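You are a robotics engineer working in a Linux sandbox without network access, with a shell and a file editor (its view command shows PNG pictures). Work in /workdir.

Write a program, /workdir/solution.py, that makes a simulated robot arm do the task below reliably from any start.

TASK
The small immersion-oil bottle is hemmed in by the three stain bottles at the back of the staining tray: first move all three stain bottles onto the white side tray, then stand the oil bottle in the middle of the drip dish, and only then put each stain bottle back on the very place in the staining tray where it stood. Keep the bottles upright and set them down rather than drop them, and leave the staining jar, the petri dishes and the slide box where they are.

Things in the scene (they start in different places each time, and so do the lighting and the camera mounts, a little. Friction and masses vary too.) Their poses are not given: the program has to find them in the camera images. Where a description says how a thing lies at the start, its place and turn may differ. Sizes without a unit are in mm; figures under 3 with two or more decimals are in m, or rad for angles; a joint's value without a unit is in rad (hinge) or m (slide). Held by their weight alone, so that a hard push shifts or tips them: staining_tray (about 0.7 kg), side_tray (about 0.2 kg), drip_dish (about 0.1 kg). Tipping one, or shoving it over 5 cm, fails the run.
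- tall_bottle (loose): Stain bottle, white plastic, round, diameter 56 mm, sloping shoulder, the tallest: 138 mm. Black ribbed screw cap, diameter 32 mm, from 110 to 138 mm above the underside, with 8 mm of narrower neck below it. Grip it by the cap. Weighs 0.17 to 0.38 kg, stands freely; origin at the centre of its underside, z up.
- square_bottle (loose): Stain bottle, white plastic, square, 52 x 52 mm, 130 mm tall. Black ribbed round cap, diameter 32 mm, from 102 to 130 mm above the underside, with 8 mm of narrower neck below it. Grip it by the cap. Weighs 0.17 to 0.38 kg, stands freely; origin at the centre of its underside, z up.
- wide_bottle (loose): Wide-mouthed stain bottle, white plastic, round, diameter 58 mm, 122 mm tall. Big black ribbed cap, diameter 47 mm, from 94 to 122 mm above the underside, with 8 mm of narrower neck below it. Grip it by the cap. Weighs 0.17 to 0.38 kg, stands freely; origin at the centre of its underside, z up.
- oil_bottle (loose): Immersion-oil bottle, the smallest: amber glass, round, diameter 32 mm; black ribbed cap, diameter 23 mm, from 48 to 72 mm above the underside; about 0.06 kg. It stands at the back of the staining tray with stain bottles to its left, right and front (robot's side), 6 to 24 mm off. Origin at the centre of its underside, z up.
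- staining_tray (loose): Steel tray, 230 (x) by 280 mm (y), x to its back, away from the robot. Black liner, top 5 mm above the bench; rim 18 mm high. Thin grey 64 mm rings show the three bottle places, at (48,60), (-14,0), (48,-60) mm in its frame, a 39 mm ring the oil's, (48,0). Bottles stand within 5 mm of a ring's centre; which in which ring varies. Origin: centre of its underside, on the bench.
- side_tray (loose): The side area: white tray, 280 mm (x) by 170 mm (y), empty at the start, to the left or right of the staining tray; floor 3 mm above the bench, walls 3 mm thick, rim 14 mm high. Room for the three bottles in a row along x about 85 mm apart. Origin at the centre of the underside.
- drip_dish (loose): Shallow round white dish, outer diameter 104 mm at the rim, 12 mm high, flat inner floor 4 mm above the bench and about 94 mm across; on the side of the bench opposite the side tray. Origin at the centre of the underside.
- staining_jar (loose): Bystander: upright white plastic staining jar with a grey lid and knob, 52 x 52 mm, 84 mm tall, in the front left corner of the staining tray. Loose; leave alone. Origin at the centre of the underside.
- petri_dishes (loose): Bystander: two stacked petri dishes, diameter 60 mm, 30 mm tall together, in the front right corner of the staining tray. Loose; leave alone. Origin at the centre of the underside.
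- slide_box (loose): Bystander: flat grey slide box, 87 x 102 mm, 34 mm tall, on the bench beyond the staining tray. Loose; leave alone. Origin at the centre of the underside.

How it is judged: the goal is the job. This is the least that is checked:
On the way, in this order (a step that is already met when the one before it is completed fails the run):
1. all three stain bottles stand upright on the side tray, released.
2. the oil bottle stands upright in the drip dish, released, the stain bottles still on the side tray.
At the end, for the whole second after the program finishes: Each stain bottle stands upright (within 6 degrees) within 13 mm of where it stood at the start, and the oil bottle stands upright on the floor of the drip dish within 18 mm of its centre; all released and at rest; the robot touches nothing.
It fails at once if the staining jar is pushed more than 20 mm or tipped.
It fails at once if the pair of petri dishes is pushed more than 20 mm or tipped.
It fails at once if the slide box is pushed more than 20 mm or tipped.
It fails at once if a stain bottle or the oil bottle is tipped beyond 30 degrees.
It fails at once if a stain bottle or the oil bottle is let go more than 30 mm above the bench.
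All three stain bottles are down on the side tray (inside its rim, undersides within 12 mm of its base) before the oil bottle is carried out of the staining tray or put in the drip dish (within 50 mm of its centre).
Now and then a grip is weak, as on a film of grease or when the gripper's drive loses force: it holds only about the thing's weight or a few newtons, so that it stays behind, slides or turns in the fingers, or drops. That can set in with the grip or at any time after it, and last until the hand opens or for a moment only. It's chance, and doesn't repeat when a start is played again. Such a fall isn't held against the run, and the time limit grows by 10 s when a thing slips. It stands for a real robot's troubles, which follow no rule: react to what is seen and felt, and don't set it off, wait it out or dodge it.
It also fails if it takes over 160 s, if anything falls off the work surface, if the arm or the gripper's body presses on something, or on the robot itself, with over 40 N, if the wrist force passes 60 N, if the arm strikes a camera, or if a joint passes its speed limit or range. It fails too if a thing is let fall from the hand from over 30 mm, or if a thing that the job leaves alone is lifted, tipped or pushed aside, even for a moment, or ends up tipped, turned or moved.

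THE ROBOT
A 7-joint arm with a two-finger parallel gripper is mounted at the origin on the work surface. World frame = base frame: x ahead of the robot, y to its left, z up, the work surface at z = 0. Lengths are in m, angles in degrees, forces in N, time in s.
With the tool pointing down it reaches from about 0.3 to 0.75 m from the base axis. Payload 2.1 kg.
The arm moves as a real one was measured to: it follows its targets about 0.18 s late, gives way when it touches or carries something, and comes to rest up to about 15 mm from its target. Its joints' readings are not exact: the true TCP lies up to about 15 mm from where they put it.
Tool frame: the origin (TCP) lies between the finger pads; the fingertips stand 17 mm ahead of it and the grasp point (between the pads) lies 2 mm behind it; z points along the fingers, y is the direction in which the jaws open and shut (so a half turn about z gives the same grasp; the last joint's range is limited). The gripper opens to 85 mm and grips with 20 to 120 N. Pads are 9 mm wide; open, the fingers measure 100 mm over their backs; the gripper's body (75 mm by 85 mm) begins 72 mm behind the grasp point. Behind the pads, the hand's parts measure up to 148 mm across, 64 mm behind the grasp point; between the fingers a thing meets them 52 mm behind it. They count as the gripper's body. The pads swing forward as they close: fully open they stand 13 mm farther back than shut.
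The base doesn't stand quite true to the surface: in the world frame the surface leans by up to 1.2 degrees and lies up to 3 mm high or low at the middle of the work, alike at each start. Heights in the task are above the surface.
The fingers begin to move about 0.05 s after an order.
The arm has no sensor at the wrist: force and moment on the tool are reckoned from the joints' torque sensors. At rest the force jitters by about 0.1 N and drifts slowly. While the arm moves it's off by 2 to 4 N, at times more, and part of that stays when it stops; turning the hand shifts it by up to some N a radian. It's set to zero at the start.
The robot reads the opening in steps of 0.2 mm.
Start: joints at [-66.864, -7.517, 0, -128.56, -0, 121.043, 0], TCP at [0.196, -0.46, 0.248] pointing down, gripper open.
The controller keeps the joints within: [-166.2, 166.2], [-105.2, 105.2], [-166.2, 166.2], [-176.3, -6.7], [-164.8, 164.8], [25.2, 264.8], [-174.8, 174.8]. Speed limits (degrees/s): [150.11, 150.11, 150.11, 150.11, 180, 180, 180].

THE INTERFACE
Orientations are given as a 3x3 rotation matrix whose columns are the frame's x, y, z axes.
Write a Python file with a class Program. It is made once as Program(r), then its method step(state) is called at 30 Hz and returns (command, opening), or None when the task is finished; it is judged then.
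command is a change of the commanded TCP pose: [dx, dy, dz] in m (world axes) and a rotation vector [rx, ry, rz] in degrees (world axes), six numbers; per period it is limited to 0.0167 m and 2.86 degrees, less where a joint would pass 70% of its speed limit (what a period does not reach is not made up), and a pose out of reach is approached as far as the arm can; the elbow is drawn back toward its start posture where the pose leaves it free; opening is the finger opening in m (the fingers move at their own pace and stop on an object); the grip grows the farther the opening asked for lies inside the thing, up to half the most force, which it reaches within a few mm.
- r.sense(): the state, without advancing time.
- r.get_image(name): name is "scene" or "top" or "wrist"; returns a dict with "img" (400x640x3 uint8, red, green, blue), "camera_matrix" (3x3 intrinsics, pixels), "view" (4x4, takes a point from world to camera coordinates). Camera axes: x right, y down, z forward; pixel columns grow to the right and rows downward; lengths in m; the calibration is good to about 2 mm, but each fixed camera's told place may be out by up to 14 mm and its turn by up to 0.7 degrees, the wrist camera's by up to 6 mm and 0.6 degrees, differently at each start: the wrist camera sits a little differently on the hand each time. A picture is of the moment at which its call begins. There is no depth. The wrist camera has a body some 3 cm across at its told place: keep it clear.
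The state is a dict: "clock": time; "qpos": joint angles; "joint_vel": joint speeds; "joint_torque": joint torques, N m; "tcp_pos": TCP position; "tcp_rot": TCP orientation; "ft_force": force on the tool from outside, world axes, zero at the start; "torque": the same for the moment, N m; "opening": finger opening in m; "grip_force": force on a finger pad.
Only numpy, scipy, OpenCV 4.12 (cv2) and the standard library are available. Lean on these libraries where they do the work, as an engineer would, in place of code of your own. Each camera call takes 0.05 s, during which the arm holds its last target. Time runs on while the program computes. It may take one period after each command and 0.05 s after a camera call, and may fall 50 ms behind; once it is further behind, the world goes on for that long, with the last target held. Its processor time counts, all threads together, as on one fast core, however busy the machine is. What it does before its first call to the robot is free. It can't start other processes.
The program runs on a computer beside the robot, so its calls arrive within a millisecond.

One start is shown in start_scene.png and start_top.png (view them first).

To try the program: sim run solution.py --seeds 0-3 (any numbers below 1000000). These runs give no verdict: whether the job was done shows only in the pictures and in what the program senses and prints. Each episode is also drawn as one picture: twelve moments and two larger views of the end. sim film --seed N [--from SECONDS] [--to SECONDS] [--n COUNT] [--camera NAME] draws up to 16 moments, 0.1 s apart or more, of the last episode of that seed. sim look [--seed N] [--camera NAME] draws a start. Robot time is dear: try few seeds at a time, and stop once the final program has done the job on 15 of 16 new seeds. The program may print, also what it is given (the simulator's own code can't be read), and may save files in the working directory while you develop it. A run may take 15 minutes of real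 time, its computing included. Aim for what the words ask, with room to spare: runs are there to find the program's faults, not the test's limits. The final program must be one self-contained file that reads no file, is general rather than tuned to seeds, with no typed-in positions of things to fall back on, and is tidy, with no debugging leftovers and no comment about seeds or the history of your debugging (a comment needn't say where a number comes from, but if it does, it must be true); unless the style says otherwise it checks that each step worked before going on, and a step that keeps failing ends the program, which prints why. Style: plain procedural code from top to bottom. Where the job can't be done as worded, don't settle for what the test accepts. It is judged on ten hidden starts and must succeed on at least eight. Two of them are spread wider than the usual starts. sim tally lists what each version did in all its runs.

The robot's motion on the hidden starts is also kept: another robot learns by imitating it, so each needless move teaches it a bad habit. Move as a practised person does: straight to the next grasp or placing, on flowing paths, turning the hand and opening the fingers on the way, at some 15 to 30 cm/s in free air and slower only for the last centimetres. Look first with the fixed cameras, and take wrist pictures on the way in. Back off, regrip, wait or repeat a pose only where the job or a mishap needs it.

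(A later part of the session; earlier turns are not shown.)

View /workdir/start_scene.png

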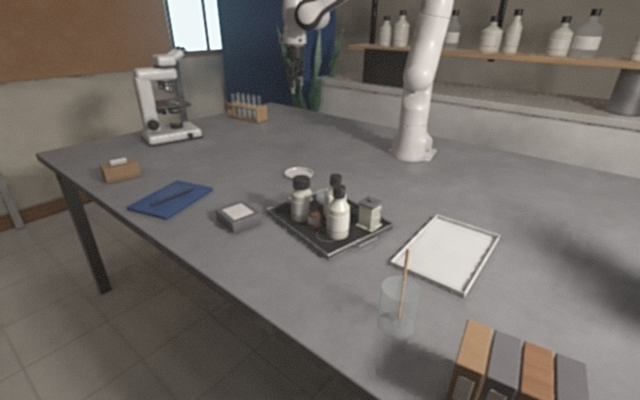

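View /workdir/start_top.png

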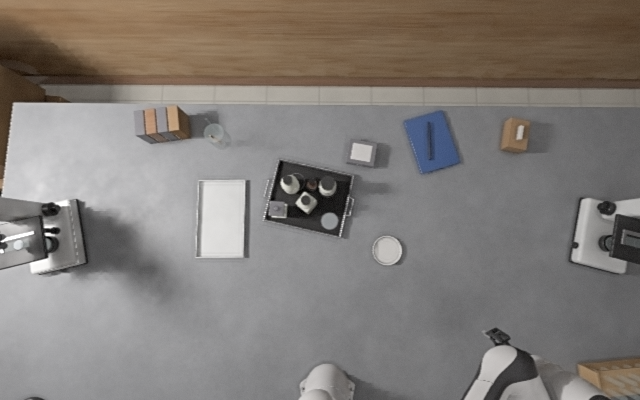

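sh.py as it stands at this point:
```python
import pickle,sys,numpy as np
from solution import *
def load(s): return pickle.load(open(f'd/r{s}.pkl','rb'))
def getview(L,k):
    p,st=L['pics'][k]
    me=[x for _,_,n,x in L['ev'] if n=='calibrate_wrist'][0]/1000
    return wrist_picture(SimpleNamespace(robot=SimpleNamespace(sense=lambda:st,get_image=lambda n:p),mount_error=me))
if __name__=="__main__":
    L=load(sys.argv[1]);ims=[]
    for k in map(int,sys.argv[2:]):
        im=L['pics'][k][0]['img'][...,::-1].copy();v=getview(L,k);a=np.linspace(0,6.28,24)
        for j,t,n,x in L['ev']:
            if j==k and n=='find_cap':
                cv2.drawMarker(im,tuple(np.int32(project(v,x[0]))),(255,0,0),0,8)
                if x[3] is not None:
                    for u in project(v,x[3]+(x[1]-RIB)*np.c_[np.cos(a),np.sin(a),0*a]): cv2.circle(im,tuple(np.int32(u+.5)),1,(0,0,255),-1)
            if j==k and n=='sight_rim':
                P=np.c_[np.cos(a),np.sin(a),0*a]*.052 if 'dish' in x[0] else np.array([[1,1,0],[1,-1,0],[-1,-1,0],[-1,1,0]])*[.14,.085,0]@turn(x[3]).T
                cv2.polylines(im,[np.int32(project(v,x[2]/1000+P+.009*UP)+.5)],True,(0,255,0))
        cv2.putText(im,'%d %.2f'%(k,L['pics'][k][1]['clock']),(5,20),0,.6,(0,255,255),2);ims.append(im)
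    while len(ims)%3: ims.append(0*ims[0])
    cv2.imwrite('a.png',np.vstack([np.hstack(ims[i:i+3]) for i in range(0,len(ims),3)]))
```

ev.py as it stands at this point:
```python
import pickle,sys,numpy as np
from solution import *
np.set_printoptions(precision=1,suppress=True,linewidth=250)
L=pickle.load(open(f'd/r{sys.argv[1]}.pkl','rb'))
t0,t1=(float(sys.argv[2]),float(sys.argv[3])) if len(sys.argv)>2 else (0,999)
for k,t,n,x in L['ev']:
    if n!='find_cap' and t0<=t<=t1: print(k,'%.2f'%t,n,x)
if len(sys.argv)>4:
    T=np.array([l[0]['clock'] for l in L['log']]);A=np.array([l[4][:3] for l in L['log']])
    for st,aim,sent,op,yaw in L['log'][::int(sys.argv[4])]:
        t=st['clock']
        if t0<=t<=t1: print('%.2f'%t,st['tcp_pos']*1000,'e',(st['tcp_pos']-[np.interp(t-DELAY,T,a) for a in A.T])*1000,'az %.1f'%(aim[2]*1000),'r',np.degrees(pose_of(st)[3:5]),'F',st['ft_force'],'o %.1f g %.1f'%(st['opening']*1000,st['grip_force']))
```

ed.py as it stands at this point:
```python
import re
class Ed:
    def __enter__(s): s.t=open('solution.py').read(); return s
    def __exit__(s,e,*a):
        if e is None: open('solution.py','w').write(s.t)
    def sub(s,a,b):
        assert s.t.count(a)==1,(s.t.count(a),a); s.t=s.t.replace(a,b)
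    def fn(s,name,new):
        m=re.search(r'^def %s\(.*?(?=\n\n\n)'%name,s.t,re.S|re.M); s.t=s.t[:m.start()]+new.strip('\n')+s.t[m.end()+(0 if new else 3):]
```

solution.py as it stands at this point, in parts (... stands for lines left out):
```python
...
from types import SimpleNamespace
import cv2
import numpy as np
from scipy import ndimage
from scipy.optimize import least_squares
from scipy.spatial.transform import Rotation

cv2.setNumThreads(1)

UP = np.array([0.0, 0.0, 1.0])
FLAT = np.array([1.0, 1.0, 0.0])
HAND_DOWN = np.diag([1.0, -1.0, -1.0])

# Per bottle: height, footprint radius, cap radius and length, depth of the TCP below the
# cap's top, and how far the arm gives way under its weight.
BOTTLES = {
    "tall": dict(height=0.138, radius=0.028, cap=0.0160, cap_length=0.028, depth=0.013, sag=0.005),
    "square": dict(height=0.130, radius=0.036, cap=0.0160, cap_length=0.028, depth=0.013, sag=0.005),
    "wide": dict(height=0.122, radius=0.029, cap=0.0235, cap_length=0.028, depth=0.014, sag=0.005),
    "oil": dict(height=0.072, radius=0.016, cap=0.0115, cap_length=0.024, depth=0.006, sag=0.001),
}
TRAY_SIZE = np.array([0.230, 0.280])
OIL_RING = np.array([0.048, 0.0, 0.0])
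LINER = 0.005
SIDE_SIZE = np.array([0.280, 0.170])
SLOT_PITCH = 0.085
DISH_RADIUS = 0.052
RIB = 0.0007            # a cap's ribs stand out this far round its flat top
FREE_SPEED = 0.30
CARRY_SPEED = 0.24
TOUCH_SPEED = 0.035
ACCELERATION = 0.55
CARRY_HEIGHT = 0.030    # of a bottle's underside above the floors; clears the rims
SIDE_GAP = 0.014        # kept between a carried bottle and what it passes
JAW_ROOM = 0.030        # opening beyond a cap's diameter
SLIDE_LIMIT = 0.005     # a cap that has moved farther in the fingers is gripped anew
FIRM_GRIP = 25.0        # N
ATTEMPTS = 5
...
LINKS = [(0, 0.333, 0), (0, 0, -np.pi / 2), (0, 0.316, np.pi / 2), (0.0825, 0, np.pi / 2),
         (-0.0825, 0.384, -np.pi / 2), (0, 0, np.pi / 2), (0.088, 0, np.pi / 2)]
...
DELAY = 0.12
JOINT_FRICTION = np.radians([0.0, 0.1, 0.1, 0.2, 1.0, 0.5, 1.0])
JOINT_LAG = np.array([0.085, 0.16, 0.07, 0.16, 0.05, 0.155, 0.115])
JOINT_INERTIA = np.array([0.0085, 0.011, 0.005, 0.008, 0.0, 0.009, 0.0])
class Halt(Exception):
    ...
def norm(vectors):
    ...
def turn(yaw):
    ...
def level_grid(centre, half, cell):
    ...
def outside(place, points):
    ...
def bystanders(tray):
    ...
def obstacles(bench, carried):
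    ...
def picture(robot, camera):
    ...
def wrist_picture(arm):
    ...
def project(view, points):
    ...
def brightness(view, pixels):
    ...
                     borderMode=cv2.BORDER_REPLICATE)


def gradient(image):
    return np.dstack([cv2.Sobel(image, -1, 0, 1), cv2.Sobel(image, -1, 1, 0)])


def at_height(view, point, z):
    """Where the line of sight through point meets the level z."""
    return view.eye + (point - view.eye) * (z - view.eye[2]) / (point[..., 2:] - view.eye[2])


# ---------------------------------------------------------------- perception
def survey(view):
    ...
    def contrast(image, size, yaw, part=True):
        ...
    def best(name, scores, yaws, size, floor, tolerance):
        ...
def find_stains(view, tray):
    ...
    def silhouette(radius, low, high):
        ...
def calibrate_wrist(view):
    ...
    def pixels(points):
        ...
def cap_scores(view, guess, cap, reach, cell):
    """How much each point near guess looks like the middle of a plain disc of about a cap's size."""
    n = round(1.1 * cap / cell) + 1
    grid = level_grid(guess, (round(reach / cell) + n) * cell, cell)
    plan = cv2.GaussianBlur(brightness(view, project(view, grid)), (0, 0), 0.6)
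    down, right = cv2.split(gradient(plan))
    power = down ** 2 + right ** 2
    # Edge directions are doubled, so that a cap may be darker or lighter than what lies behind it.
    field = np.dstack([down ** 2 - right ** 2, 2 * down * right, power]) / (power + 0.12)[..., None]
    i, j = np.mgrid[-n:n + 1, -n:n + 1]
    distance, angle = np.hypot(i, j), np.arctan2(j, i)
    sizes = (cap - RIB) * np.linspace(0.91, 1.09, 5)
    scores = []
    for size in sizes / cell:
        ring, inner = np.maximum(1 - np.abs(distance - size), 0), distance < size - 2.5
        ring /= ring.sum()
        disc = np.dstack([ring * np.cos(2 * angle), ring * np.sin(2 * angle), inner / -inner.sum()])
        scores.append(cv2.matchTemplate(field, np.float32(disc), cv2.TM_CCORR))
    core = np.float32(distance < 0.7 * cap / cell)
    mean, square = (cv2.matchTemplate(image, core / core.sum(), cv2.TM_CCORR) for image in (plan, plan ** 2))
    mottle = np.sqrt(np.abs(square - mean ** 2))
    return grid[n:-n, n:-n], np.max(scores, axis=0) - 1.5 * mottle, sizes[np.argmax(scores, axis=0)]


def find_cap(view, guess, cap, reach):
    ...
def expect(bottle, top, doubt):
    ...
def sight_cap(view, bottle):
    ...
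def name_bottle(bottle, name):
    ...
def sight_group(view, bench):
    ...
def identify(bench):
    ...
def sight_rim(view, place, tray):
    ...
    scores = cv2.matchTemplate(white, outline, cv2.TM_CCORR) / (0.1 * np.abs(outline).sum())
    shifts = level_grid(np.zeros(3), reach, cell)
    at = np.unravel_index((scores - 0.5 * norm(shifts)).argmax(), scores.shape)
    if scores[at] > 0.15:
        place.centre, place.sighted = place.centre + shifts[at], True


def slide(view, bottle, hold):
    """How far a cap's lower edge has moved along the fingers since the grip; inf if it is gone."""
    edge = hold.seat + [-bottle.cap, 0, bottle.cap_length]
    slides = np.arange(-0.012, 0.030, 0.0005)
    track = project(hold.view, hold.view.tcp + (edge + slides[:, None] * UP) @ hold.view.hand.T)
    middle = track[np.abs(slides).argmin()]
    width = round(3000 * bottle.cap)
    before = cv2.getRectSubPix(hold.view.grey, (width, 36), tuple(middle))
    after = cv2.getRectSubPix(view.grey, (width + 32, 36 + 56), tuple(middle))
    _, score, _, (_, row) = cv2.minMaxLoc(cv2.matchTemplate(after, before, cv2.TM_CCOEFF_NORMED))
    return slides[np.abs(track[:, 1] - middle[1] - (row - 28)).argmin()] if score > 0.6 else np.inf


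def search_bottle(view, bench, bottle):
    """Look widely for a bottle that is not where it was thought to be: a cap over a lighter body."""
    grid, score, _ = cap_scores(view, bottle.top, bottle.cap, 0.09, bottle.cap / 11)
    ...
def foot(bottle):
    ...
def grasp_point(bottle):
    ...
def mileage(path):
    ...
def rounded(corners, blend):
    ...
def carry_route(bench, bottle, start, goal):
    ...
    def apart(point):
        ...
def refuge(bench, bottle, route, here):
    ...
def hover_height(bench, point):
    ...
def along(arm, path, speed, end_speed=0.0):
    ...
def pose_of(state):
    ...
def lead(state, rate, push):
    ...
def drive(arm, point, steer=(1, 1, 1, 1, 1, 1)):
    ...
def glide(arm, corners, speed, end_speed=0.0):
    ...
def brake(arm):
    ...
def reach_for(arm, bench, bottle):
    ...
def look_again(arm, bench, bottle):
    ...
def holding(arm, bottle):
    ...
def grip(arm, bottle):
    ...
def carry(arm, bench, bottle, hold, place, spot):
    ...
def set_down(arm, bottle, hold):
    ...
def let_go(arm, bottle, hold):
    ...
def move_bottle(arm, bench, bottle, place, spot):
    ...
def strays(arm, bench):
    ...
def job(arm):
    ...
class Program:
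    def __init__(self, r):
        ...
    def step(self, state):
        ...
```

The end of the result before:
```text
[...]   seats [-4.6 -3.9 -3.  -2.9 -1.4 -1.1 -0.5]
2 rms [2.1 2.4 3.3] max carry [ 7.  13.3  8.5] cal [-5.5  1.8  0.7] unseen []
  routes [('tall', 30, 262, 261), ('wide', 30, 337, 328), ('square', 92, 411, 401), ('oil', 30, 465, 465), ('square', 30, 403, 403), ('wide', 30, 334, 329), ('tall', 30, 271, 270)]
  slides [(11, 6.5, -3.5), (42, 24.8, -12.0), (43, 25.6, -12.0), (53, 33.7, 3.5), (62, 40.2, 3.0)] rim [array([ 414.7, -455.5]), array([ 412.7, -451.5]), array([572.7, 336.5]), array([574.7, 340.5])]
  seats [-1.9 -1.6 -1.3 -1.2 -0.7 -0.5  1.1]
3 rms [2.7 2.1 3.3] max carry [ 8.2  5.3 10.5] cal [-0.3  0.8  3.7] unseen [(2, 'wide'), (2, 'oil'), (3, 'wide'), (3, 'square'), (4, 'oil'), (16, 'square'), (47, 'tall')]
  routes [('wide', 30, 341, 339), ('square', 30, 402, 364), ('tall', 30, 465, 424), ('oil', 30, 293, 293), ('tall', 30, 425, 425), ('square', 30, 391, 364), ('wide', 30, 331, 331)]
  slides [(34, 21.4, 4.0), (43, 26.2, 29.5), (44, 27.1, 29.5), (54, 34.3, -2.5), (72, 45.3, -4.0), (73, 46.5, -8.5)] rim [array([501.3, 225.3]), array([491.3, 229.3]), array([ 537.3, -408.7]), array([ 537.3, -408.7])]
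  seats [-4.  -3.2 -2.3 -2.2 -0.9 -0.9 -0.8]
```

```bash
cd /workdir; python3 sh.py 3 2 3 4 7 8 42 43 44 73; cp a.png b.png; python3 sh.py 1 5 7 8 9 10 12 55 65 74;  python3 ev.py 1 2.8 8.6 2
```

View /workdir/b.png

View /workdir/a.png

```text
2 3.14 sight_cap ('wide', True, array([656.6,  56.7, 130.3]))
2 3.14 sight_cap ('square', True, array([576.5, 111.3, 141.6]))
2 3.14 sight_cap ('square', True, array([602. , 187.7, 134.5]))
2 3.14 sight_cap ('oil', True, array([642.7, 123.2,  77.4]))
2 3.14 sight_group [array([593.2, 114.8,   5. ]), array([ 557.2, -313.2,    3. ]), array([585.2, 414.8,   4. ])]
3 3.50 sight_cap ('wide', True, array([655.9,  56.9, 130.5]))
3 3.50 sight_cap ('square', True, array([575.8, 110.9, 142.7]))
3 3.50 sight_cap ('square', True, array([601.3, 187.6, 134.9]))
3 3.50 sight_cap ('oil', True, array([642.2, 123.7,  76.3]))
4 3.75 sight_cap ('wide', True, array([655.1,  58. , 130.4]))
4 3.75 sight_cap ('square', True, array([574.5, 111.5, 143.9]))
4 3.75 sight_cap ('square', True, array([599.9, 187.4, 136.9]))
4 3.75 sight_cap ('oil', True, array([641. , 124.7,  77.1]))
4 3.75 identify [array([592.5, 115. ,   7. ]), array([ 556.5, -313. ,    5. ]), array([584.5, 415. ,   6. ]), ('wide', array([655.1,  58. ,   8.4])), ('tall', array([574.5, 111.5,   5.9])), ('square', array([599.9, 187.4,   6.9])), ('oil', array([641. , 124.7,   5.1]))]
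5 5.07 carry_route ('wide', 30, 416, 414)
6 5.45 slide (array([ -0.5,   0. , -11.7]), 0.0)
7 5.93 slide (array([ -0.5,   0. , -11.7]), 0.0)
8 6.42 slide (array([ -0.5,   0. , -11.7]), 0.0)
9 6.80 slide (array([ -0.5,   0. , -11.7]), 0.0)
9 6.80 sight_rim ('side tray', True, array([ 562.5, -319. ,    5. ]), np.float64(0.0))
10 7.08 slide (array([ -0.5,   0. , -11.7]), 3.0)
10 7.08 sight_rim ('side tray', True, array([ 552.5, -323. ,    5. ]), np.float64(0.0))
11 7.57 slide (array([ -0.5,   0. , -11.7]), 1.5)
12 8.45 slide (array([ -0.5,   0. , -11.7]), -4.0)
2.81 [536.1 -39.5 232.1] e [ 1.9  1.  -2.4] az 232.7 r [ 0.8 -0.4] F [ 2.1  5.2 -0.3] o 85.0 g 0.0
2.88 [548.1 -23.1 231.4] e [ 1.3  1.8 -2.5] az 232.1 r [ 0.9 -0.2] F [ 2.1  5.1 -0.1] o 85.0 g 0.0
2.94 [560.3  -7.  231.3] e [ 1.   2.3 -2. ] az 231.6 r [ 0.9 -0.1] F [ 0.6  5.5 -0.3] o 85.0 g 0.0
3.01 [572.6   8.7 231.6] e [ 0.8  2.4 -1.2] az 230.9 r [0.9 0. ] F [1.2 5.4 0.5] o 85.0 g 0.0
3.08 [584.7  23.7 231.9] e [ 0.5  2.1 -0.4] az 229.6 r [0.9 0.1] F [1.8 5.8 0.9] o 85.0 g 0.0
3.19 [603.4  46.8 231.4] e [-0.5  0.6  0.3] az 225.1 r [0.8 0.1] F [2.5 5.5 0.1] o 85.0 g 0.0
3.33 [618.   64.7 226.8] e [-4.4  2.  -0.7] az 211.8 r [0.7 0.4] F [ 1.4  7.1 -0.4] o 83.6 g 0.0
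3.40 [623.1  66.  224.1] e [-5.9  2.1 -0.6] az 200.3 r [0.5 0.4] F [0.  6.  1.4] o 77.2 g 0.0
3.47 [631.5  64.4 219.8] e [-5.   0.  -0.1] az 186.4 r [0.3 0.3] F [1.6 6.1 2.2] o 77.1 g 0.0
3.58 [646.3  59.3 202.3] e [-2.  -2.2 -2.1] az 160.8 r [0.1 0. ] F [3.5 6.5 0.1] o 77.1 g 0.0
3.65 [650.7  57.6 188.2] e [-1.1 -2.5 -5.6] az 149.2 r [0.  0.2] F [ 3.   5.1 -0.6] o 77.1 g 0.0
3.72 [652.   57.4 173.4] e [-1.9 -1.6 -8.8] az 140.0 r [0.2 0.7] F [ 2.2  5.7 -0.5] o 77.1 g 0.0
3.83 [655.2  58.1 147.5] e [-0.1  0.3 -9.5] az 128.2 r [0.3 1. ] F [ 1.9  6.6 -3. ] o 77.1 g 0.0
3.90 [656.2  59.3 136.9] e [  0.6   1.8 -10.4] az 123.4 r [0.3 1.1] F [ 1.2  5.9 -1.1] o 77.1 g 0.0
3.97 [657.2  60.6 129.8] e [ 1.6  3.1 -9.5] az 119.5 r [0.4 1.1] F [ 2.2  6.  -0.5] o 77.1 g 0.0
4.03 [658.2  61.  125.3] e [ 2.7  3.4 -6.4] az 117.1 r [0.4 1. ] F [ 1.3  6.2 -0.8] o 77.1 g 0.0
4.10 [658.9  60.7 123.2] e [ 3.6  2.9 -2.5] az 116.4 r [0.3 0.9] F [ 1.5  6.6 -1.5] o 77.1 g 0.0
4.17 [659.7  60.  122.6] e [4.5 2.2 1.2] az 116.4 r [0.1 0.7] F [ 1.2  6.4 -0.8] o 77.1 g 0.0
4.23 [660.7  59.3 122.3] e [5.6 1.3 3.7] az 116.4 r [0.  0.5] F [ 1.6  5.8 -0.8] o 77.1 g 0.0
4.30 [661.7  58.5 122.1] e [6.6 0.5 4.8] az 116.4 r [-0.1  0.3] F [ 1.2  6.4 -0.3] o 77.1 g 0.0
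4.37 [661.9  57.7 121.4] e [ 6.8 -0.3  4.7] az 116.4 r [-0.3  0.1] F [ 1.   6.3 -0.7] o 77.1 g 0.0
4.43 [661.3  57.1 120.4] e [ 6.2 -0.9  3.9] az 116.4 r [-0.4  0.1] F [ 1.  6. -1.] o 77.1 g 0.0
4.50 [660.2  57.  119.2] e [ 5.1 -1.1  2.8] az 116.4 r [-0.5  0.1] F [ 1.4  5.5 -0.7] o 77.1 g 0.0
4.57 [659.   57.2 118.1] e [ 3.9 -0.9  1.7] az 116.4 r [-0.4  0.2] F [ 1.4  5.9 -1.5] o 77.1 g 0.0
4.63 [657.9  57.5 117.3] e [ 2.9 -0.6  0.9] az 116.4 r [-0.4  0.2] F [ 1.2  5.6 -1. ] o 77.1 g 0.0
4.70 [657.1  57.7 116.9] e [ 2.  -0.3  0.5] az 116.4 r [-0.3  0.2] F [ 0.8  5.5 -0.9] o 77.1 g 0.0
4.77 [656.5  57.8 116.8] e [ 1.4 -0.2  0.4] az 116.4 r [-0.3  0.1] F [ 1.1  6.1 -0.8] o 77.1 g 0.0
4.83 [656.1  57.9 116.9] e [ 1.  -0.2  0.5] az 116.4 r [-0.3  0.1] F [ 1.3  5.8 -0.5] o 71.0 g 0.0
4.90 [655.7  57.8 117.2] e [ 0.7 -0.2  0.7] az 116.4 r [-0.3  0.1] F [ 1.3  5.6 -0.1] o 61.2 g 0.0
4.97 [655.5  57.8 117.3] e [ 0.4 -0.3  0.9] az 116.4 r [-0.3  0. ] F [ 1.3  5.2 -0.6] o 51.2 g 0.0
5.03 [655.7  58.1 118.4] e [0.6 0.  1.9] az 116.4 r [-0.2 -0.1] F [ 2.3  5.9 -1.3] o 44.8 g 62.8
5.15 [654.7  58.1 118. ] e [-0.3  0.1  1.5] az 117.7 r [-0.3  0. ] F [2.  5.8 0.2] o 44.8 g 62.9
5.22 [654.8  58.2 118.1] e [-0.3  0.2  1.6] az 121.3 r [-0.3 -0. ] F [ 1.9  6.1 -1.7] o 44.8 g 62.8
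5.28 [654.8  58.2 118.5] e [-0.2  0.1  1.6] az 127.5 r [-0.3 -0. ] F [ 1.9  6.3 -2.5] o 44.8 g 62.8
5.35 [655.2  57.8 120. ] e [ 0.1 -0.2  1.7] az 135.8 r [-0.3 -0.1] F [ 2.   6.  -2.7] o 44.8 g 62.8
5.42 [655.3  57.1 123.7] e [ 0.1 -0.9  2. ] az 142.9 r [-0.3 -0.2] F [ 2.3  5.6 -2.7] o 44.8 g 62.8
5.53 [654.2  55.3 135.6] e [-1.1 -2.4  3.2] az 148.2 r [-0.3 -0.3] F [ 2.4  5.9 -1.8] o 44.8 g 62.8
5.60 [653.5  54.1 142.8] e [-1.7 -2.5  4.6] az 148.6 r [-0.3 -0.4] F [ 0.9  6.4 -1.2] o 44.8 g 62.8
5.67 [652.8  51.5 148.1] e [-2.1 -2.7  5.3] az 148.6 r [-0.3 -0.4] F [ 1.   6.1 -1. ] o 44.8 g 62.8
5.73 [652.1  46.5 150.5] e [-1.9 -1.4  4.5] az 148.5 r [-0.3 -0.3] F [ 1.4  6.5 -0.4] o 44.8 g 62.8
5.80 [650.8  39.7 150.3] e [-1.5  0.5  2.7] az 148.3 r [-0.3 -0.2] F [ 2.2  5.9 -1.3] o 44.8 g 62.8
5.87 [648.3  30.4 148.6] e [-1.2  2.1  0.4] az 148.2 r [-0.3  0. ] F [ 2.   6.3 -2.2] o 44.8 g 62.8
5.98 [641.5   7.8 144.8] e [-0.5  2.7 -3.5] az 148.0 r [-0.3  0.3] F [ 0.   6.1 -2.7] o 44.8 g 62.8
6.05 [636.5  -6.8 143.4] e [-0.1  1.5 -4.8] az 147.7 r [-0.2  0.4] F [ 2.2  4.3 -2.4] o 44.8 g 62.8
6.12 [632.2 -20.  143. ] e [ 0.6  0.5 -5.1] az 147.5 r [-0.2  0.4] F [ 2.4  6.4 -3.2] o 44.8 g 62.8
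6.18 [626.8 -33.9 143.3] e [ 2.   1.  -4.6] az 147.3 r [-0.2  0.3] F [ 2.   6.2 -3. ] o 44.8 g 62.8
6.25 [619.  -49.3 143.9] e [ 2.1  1.7 -3.8] az 147.1 r [-0.1  0.3] F [ 1.5  6.8 -2.4] o 44.8 g 62.8
6.32 [610.3 -65.5 144.9] e [ 1.3  0.6 -2.6] az 146.9 r [-0.1  0.4] F [ 1.   6.8 -3. ] o 44.8 g 62.8
6.38 [601.6 -82.  146.1] e [ 0.2 -1.4 -1.2] az 146.7 r [-0.   0.4] F [ 1.2  5.1 -2.4] o 44.8 g 62.8
6.50 [ 586.5 -109.2  147.8] e [-1.2 -3.9  0.8] az 146.4 r [0.  0.3] F [ 3.   3.6 -2.5] o 44.8 g 62.8
6.57 [ 579.1 -121.4  148.2] e [-1.8 -4.1  1.4] az 146.3 r [0.  0.2] F [ 3.1  5.7 -2.7] o 44.8 g 62.8
6.63 [ 572.9 -131.9  148.2] e [-1.2 -2.6  1.5] az 146.1 r [-0.   0.1] F [ 4.6  7.1 -1.9] o 44.8 g 62.8
6.70 [ 565.1 -143.8  147.5] e [-0.  1.  1.] az 146.0 r [0.  0.1] F [ 1.9  6.2 -1.5] o 44.8 g 62.8
6.77 [ 556.4 -157.1  146.5] e [0.1 2.9 0.1] az 145.9 r [0.1 0.2] F [ 2.4  5.7 -1.9] o 44.8 g 62.8
6.88 [ 541.3 -183.4  145.1] e [-0.6  1.6 -1. ] az 145.7 r [0.1 0.3] F [ 2.4  5.7 -3. ] o 44.8 g 62.8
6.95 [ 533.8 -197.4  144.9] e [-1.5 -0.2 -1.1] az 145.6 r [0.1 0.3] F [ 2.1  6.  -1.9] o 44.8 g 62.8
7.02 [ 527.8 -210.9  145. ] e [-1.2 -0.8 -0.8] az 145.5 r [0.1 0.2] F [ 4.1  6.2 -2.1] o 44.8 g 62.8
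7.13 [ 516.3 -237.9  145.4] e [ 0.2  1.5 -0.3] az 145.4 r [0.1 0.2] F [ 1.8  5.3 -1.5] o 44.8 g 62.8
7.20 [ 509.  -253.1  145.4] e [-0.2  1.  -0.1] az 145.4 r [0.1 0.1] F [ 1.2  3.4 -2.5] o 44.8 g 62.8
7.27 [ 502.1 -266.6  145.6] e [-0.5  0.6  0.1] az 145.0 r [0.1 0.1] F [ 2.2  5.5 -2.5] o 44.8 g 62.8
7.33 [ 494.5 -280.5  145.7] e [0.2 0.7 0.3] az 143.4 r [0.  0.1] F [ 1.6  5.4 -1.6] o 44.8 g 62.8
7.40 [ 486.4 -294.1  145.7] e [0.8 1.  0.4] az 139.5 r [0.1 0.1] F [ 2.1  4.3 -1.9] o 44.8 g 62.8
7.47 [ 478.9 -305.8  145.2] e [0.2 0.2 0.5] az 133.2 r [0.  0.1] F [ 0.5  4.2 -2.2] o 44.8 g 62.8
7.53 [ 472.7 -314.5  143.5] e [-1.3 -0.8  0.6] az 128.6 r [-0. -0.] F [ 0.4  4.4 -1.4] o 44.8 g 62.8
7.65 [ 466.  -321.6  136.5] e [-3.7 -1.   0.8] az 126.2 r [-0.1 -0.1] F [ 1.8  4.1 -2.3] o 44.8 g 62.8
7.72 [ 464.6 -322.2  132.2] e [-4.2 -0.3  0.5] az 123.8 r [-0.1 -0. ] F [ 2.   5.2 -2.3] o 44.8 g 62.8
7.78 [ 464.5 -322.   129.4] e [-3.9  0.6  0.5] az 121.5 r [-0.   0.1] F [ 2.8  5.2 -1.6] o 44.8 g 62.8
7.85 [ 464.8 -322.3  127.4] e [-3.4  0.6  0.7] az 119.2 r [-0.1  0.1] F [ 2.7  5.6 -1.4] o 44.8 g 62.8
7.92 [ 465.2 -322.7  125.6] e [-2.9  0.2  1.2] az 116.8 r [-0.1  0. ] F [ 2.5  4.9 -1.6] o 44.8 g 62.8
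7.98 [ 465.6 -323.   123.8] e [-2.5 -0.   1.7] az 114.5 r [-0.2  0. ] F [ 3.3  4.4 -1. ] o 44.8 g 62.8
8.05 [ 466.  -323.1  121.9] e [-2.1 -0.1  2.1] az 112.2 r [-0.2  0. ] F [ 2.8  4.8 -1. ] o 44.8 g 62.8
8.12 [ 466.4 -323.   119.8] e [-1.7  0.   2.4] az 109.8 r [-0.2  0. ] F [ 2.7  4.8 -0.6] o 44.8 g 62.8
8.18 [ 466.8 -322.8  117.5] e [-1.3  0.2  2.5] az 107.5 r [-0.2  0. ] F [ 3.4  5.1 -0.7] o 44.8 g 62.8
8.25 [ 467.2 -322.6  115.2] e [-0.9  0.4  2.5] az 105.2 r [-0.2  0.1] F [ 2.6  5.7 -1.2] o 44.8 g 62.8
8.32 [ 468.1 -322.5  113.7] e [-0.   0.5  3.3] az 113.7 r [-0.2 -0. ] F [1.7 4.6 2.8] o 44.8 g 63.4
8.38 [ 468.6 -322.5  113.7] e [0.5 0.4 5.6] az 113.7 r [-0.2 -0.1] F [ 2.7  5.  -0.5] o 46.2 g 20.7
8.50 [ 468.5 -323.   114.2] e [ 0.4 -0.   4.3] az 114.2 r [-0.2 -0.2] F [2.5 5.  1.8] o 63.1 g 0.0
8.57 [ 468.3 -323.2  114.2] e [ 0.2 -0.3  2.3] az 116.5 r [-0.2 -0.2] F [2.  4.9 1.4] o 73.1 g 0.0
```

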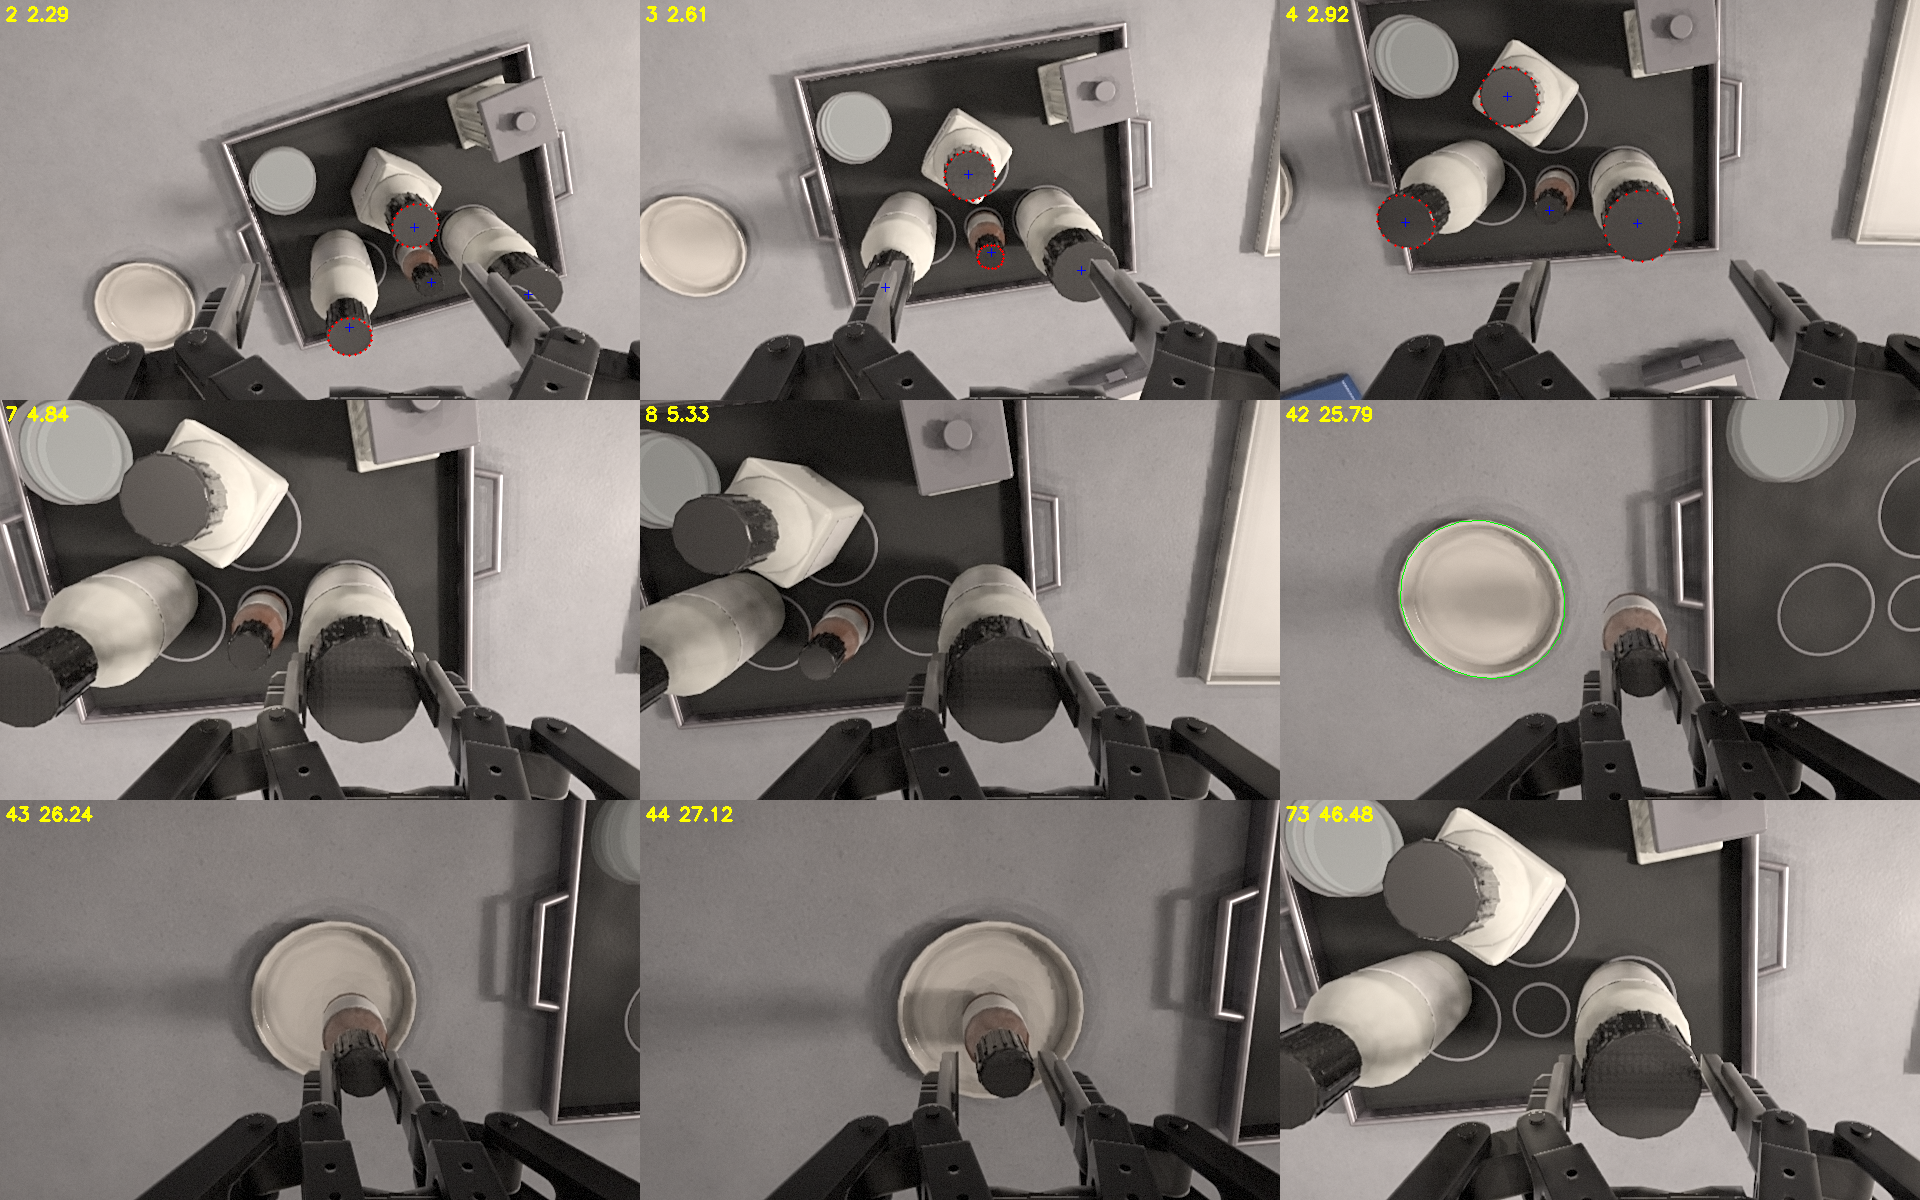

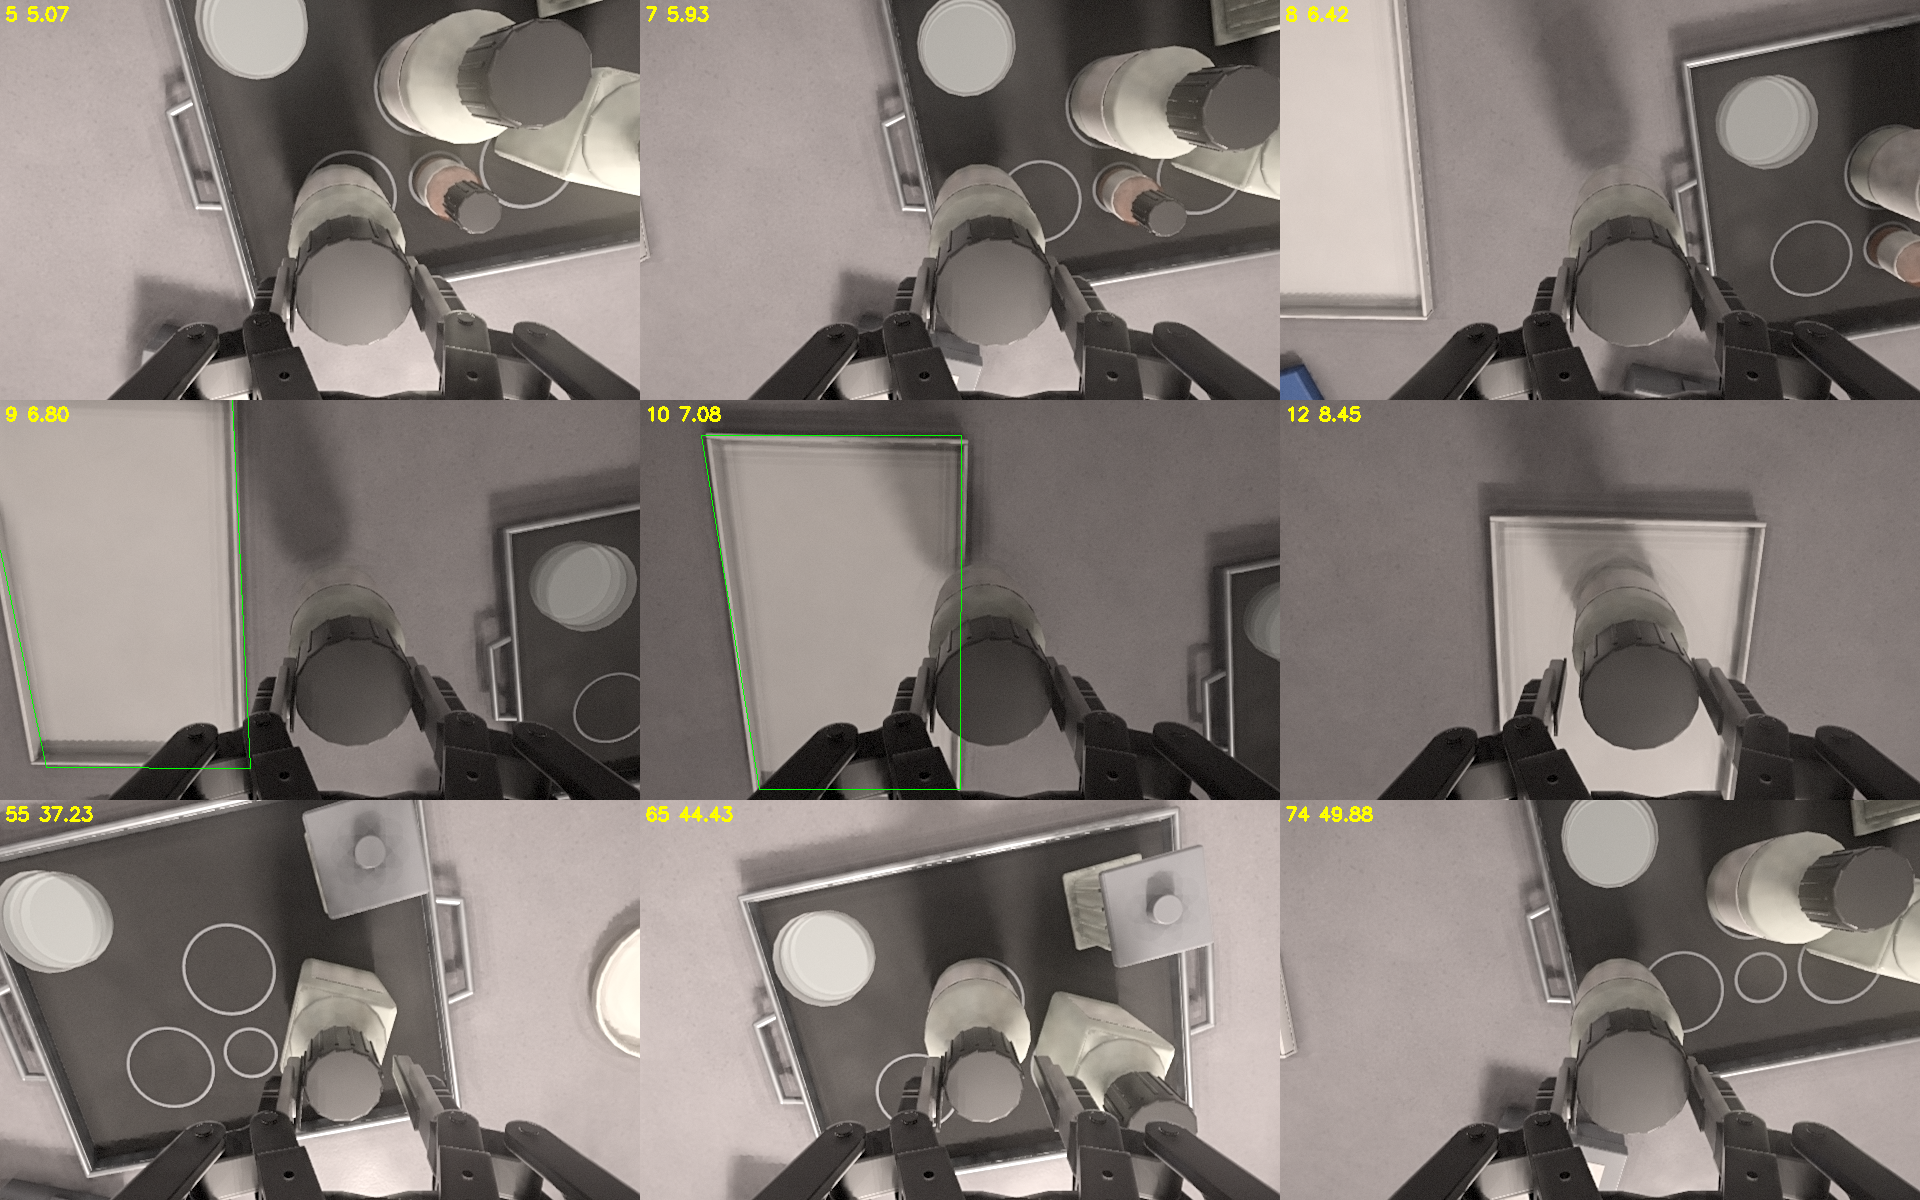

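```bash
cd /workdir; python3 - <<'E'
s=open('idn4.py').read().split('for d in(')[0]
s+='''
hp=lambda a:a-gf(a,25,axis=0)
W=np.array([1,1,1,.15,.15,.1])
for d in(.06,.1,.14):
  for mode in(0,1,2):
    A=[];B=[]
    for t,tt,P,S,J,qd,qdd,g in D:
        zo=S[np.maximum(np.searchsorted(t,tt-d)-1,0)];e=gf(zo-P,1.5,axis=0);m=(tt>1)&(np.abs(gf(g,10,order=1))<.012)
        G=np.zeros((len(tt),6,1));G[:,2,0]=g
        X=[J*np.tanh(qd/.01)[:,None],J*qd[:,None],J*qdd[:,None],G]
        pr=[(1,3),(3,1),(0,2),(2,0)]
        if mode>0: X+=[J[:,:,[a]]*qdd[:,None,[b]] for a,b in pr]
        if mode>1: X+=[J[:,:,[a]]*qd[:,None,[b]] for a,b in pr]
        X=np.concatenate(X,2);A.append(hp(X*W[:,None])[m]);B.append(hp(e*W)[m])
    A=np.concatenate(A);B=np.concatenate(B);x=np.linalg.lstsq(A.reshape(-1,A.shape[2]),B.ravel(),rcond=None)[0]
    print(d,mode,'rms',(A@x-B).std(0)*1000,'\\n  fr',np.degrees(x[:7]),'lag',x[7:14],'in',x[14:21]*100,x[21]*1000,x[22:]*100)
'''
open('idn6.py','w').write(s)
E
python3 idn6.py 0 1 2 3
python3 - <<'E'
from ed import Ed
with Ed() as e:
    e.sub("def at_height(",'''def edge_field(image, faint):
    """Direction and strength of edges, whichever side is lighter; strength saturates above faint."""
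    down, right = cv2.split(gradient(image))
    power = down ** 2 + right ** 2
    return np.dstack([down ** 2 - right ** 2, 2 * down * right, power]) / (power + faint ** 2)[..., None]


def at_height(''')
    a=e.t.index("    down, right = cv2.split(gradient(plan))");b=e.t.index("    i, j = np.mgrid[-n")
    e.t=e.t[:a]+"    field = edge_field(plan, 0.33)\n"+e.t[b:]
    e.fn('slide','''
def slide(view, bottle, hold):
    """How far a cap has moved along the fingers since the grip; inf if it is not recognised."""
    top, lower = project(view, view.tcp + (hold.seat + np.outer([0, 0.01], UP)) @ view.hand.T)
    width, height, reach = round(3600 * bottle.cap), round(5200 * bottle.cap) + 44, 20
    before, after = (edge_field(cv2.GaussianBlur(cv2.getRectSubPix(
        image, (width + 2 * margin, height + 2 * margin), tuple(lower)), (0, 0), 1.3), 0.15)[..., :2]
        for image, margin in ((hold.view.grey, 0), (view.grey, reach)))
    _, score, _, (_, row) = cv2.minMaxLoc(cv2.matchTemplate(after, before, cv2.TM_CCORR_NORMED))
    return 0.01 * (row - reach) / (lower[1] - top[1]) if score > 0.3 else np.inf
''')
    e.t=e.t.replace("cap_length=0.028, ","").replace("cap_length=0.024, ","").replace("cap radius and length","cap radius")
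E
cat > t5.py <<'E'
from sh import *
import solution
mm=cv2.minMaxLoc;last=[0]
def f(a): r=mm(a);last[0]=r[1];return r
cv2.minMaxLoc=f
for s in sys.argv[1:]:
    L=load(s)
    for k,t,n,x in L['ev']:
        if n=='carry_route': ref=getview(L,k);b=SimpleNamespace(**BOTTLES[x[0]]);print('\n',s,x[0],end=' ')
        if n=='slide': print('%.1f(%.2f)'%(slide(getview(L,k),b,SimpleNamespace(view=ref,seat=x[0]/1000)),last[0]),end=' ')
E
python3 t5.py 1 2 3
```

```text
0.06 0 rms [2.364 1.774 1.767 0.689 0.886 0.413] 
  fr [0.157 0.227 0.171 0.282 0.729 0.14  0.706] lag [0.104 0.141 0.092 0.151 0.094 0.168 0.132] in [1.376 1.648 1.152 1.309 0.505 1.399 0.805] 6.514427516048212 []
0.06 1 rms [2.295 1.762 1.738 0.695 0.876 0.416] 
  fr [0.152 0.223 0.163 0.275 0.733 0.167 0.687] lag [0.104 0.141 0.093 0.151 0.092 0.166 0.132] in [2.263 2.051 2.06  0.893 0.499 0.911 0.825] 6.637352846982524 [-0.252  0.584 -0.905 -0.887]
0.06 2 rms [1.915 1.569 1.443 0.619 0.803 0.397] 
  fr [0.113 0.301 0.185 0.315 0.643 0.295 0.663] lag [ 0.139  0.143 -0.096  0.18   0.084  0.161  0.138] in [1.802 2.022 0.929 0.946 0.497 0.999 0.816] 6.490159063215786 [-0.222  0.521  0.195 -0.461  3.783  1.757 20.689 -3.559]
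0.1 0 rms [2.116 1.741 1.674 0.643 0.814 0.412] 
  fr [0.111 0.149 0.081 0.282 0.8   0.216 0.685] lag [0.082 0.128 0.063 0.131 0.047 0.146 0.101] in [0.973 1.151 0.545 0.793 0.258 0.983 0.22 ] 6.997397600845567 []
0.1 1 rms [2.074 1.735 1.672 0.641 0.766 0.416] 
  fr [0.108 0.146 0.075 0.277 0.802 0.238 0.674] lag [0.083 0.128 0.063 0.131 0.046 0.145 0.101] in [1.486 1.455 0.729 0.42  0.251 0.592 0.234] 7.141413423185659 [-0.247  0.441 -0.177 -0.515]
0.1 2 rms [1.702 1.58  1.415 0.582 0.721 0.403] 
  fr [0.072 0.216 0.096 0.314 0.725 0.356 0.653] lag [ 0.122  0.132 -0.083  0.154  0.041  0.136  0.106] in [ 1.116  1.43  -0.352  0.473  0.254  0.672  0.227] 6.998298906005159 [-0.216  0.385  0.876 -0.174  3.217  2.044 16.276 -4.099]
0.14 0 rms [2.087 2.011 1.907 0.648 0.802 0.432] 
  fr [0.113 0.081 0.014 0.267 0.813 0.215 0.692] lag [0.051 0.105 0.032 0.103 0.006 0.12  0.061] in [ 0.498  0.631  0.101  0.325  0.28   0.551 -0.122] 6.668582870225831 []
0.14 1 rms [2.064 2.    1.912 0.647 0.746 0.434] 
  fr [0.112 0.078 0.008 0.263 0.814 0.235 0.687] lag [0.052 0.105 0.031 0.103 0.006 0.119 0.061] in [ 0.734  0.861 -0.375 -0.038  0.266  0.224 -0.112] 6.848060150367855 [-0.264  0.334  0.488 -0.239]
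0.14 2 rms [1.723 1.897 1.731 0.6   0.725 0.431] 
  fr [0.078 0.14  0.029 0.299 0.742 0.343 0.668] lag [ 0.094  0.113 -0.1    0.119  0.002  0.106  0.066] in [ 0.398  0.838 -1.396  0.015  0.273  0.296 -0.119] 6.721213414029542 [-0.233  0.285  1.481  0.069  2.636  2.437 14.59  -4.339]

 1 wide -0.0(0.87) -0.0(0.62) -0.0(0.57) -0.0(0.65) -0.0(0.55) -0.0(0.51) -0.0(0.51) 
 1 tall -0.0(0.72) -0.0(0.61) -0.0(0.56) -0.0(0.60) -0.0(0.51) -0.0(0.47) 
 1 square -0.0(0.72) -0.0(0.62) -0.0(0.60) -0.0(0.55) -0.0(0.39) -0.0(0.48) -0.0(0.49) -0.0(0.45) 
 1 oil -0.0(0.65) -0.0(0.63) -0.0(0.59) -0.0(0.53) 0.0(0.41) 0.0(0.42) 
 1 square -0.0(0.86) -0.0(0.81) -0.0(0.78) -0.0(0.59) -0.0(0.66) -0.0(0.68) 0.0(0.43) 
 1 tall -0.0(0.82) -0.0(0.70) -0.0(0.72) -0.0(0.58) -0.0(0.56) 0.0(0.52) 
 1 wide -0.0(0.89) -0.0(0.75) -0.0(0.76) -0.0(0.60) -0.0(0.54) 0.0(0.48) 
 2 tall -0.0(0.83) -0.0(0.76) -0.0(0.73) -0.0(0.65) -0.0(0.63) -0.0(0.47) 
 2 wide -0.0(0.65) -0.0(0.64) -0.0(0.56) -0.0(0.48) -0.0(0.35) 
 2 square -0.0(0.74) -0.0(0.73) -0.0(0.70) -0.0(0.68) -0.0(0.63) -0.0(0.59) -0.0(0.42) 
 2 oil -0.0(0.63) -0.0(0.61) -0.0(0.50) -0.0(0.47) -0.0(0.46) -0.0(0.45) -0.0(0.33) inf(0.20) 
 2 square -0.0(0.86) -0.0(0.74) -0.0(0.69) -0.0(0.61) -0.0(0.59) 0.0(0.42) 
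 2 wide -0.0(0.78) -0.0(0.58) -0.0(0.61) -0.0(0.55) 0.0(0.31) 
 2 tall -0.0(0.79) -0.0(0.73) -0.0(0.65) -0.0(0.62) -0.0(0.51) 
 3 wide -0.0(0.80) -0.0(0.61) -0.0(0.62) -0.0(0.54) -0.0(0.48) -0.0(0.43) -0.0(0.32) 
 3 square -0.0(0.68) -0.0(0.60) -0.0(0.62) -0.0(0.50) -0.0(0.38) -0.0(0.30) 
 3 tall -0.0(0.84) -0.0(0.59) -0.0(0.70) -0.0(0.65) -0.0(0.62) -0.0(0.55) 0.0(0.40) 
 3 oil -0.0(0.69) -0.0(0.64) -0.0(0.56) -0.0(0.54) -0.0(0.49) inf(0.22) 
 3 tall -0.0(0.72) -0.0(0.60) -0.0(0.59) -0.0(0.54) -0.0(0.51) -0.0(0.41) 
 3 square -0.0(0.73) -0.0(0.58) -0.0(0.62) -0.0(0.55) -0.0(0.49) -0.0(0.36) 
 3 wide -0.0(0.71) -0.0(0.65) -0.0(0.57) -0.0(0.47) -0.0(0.35)
```

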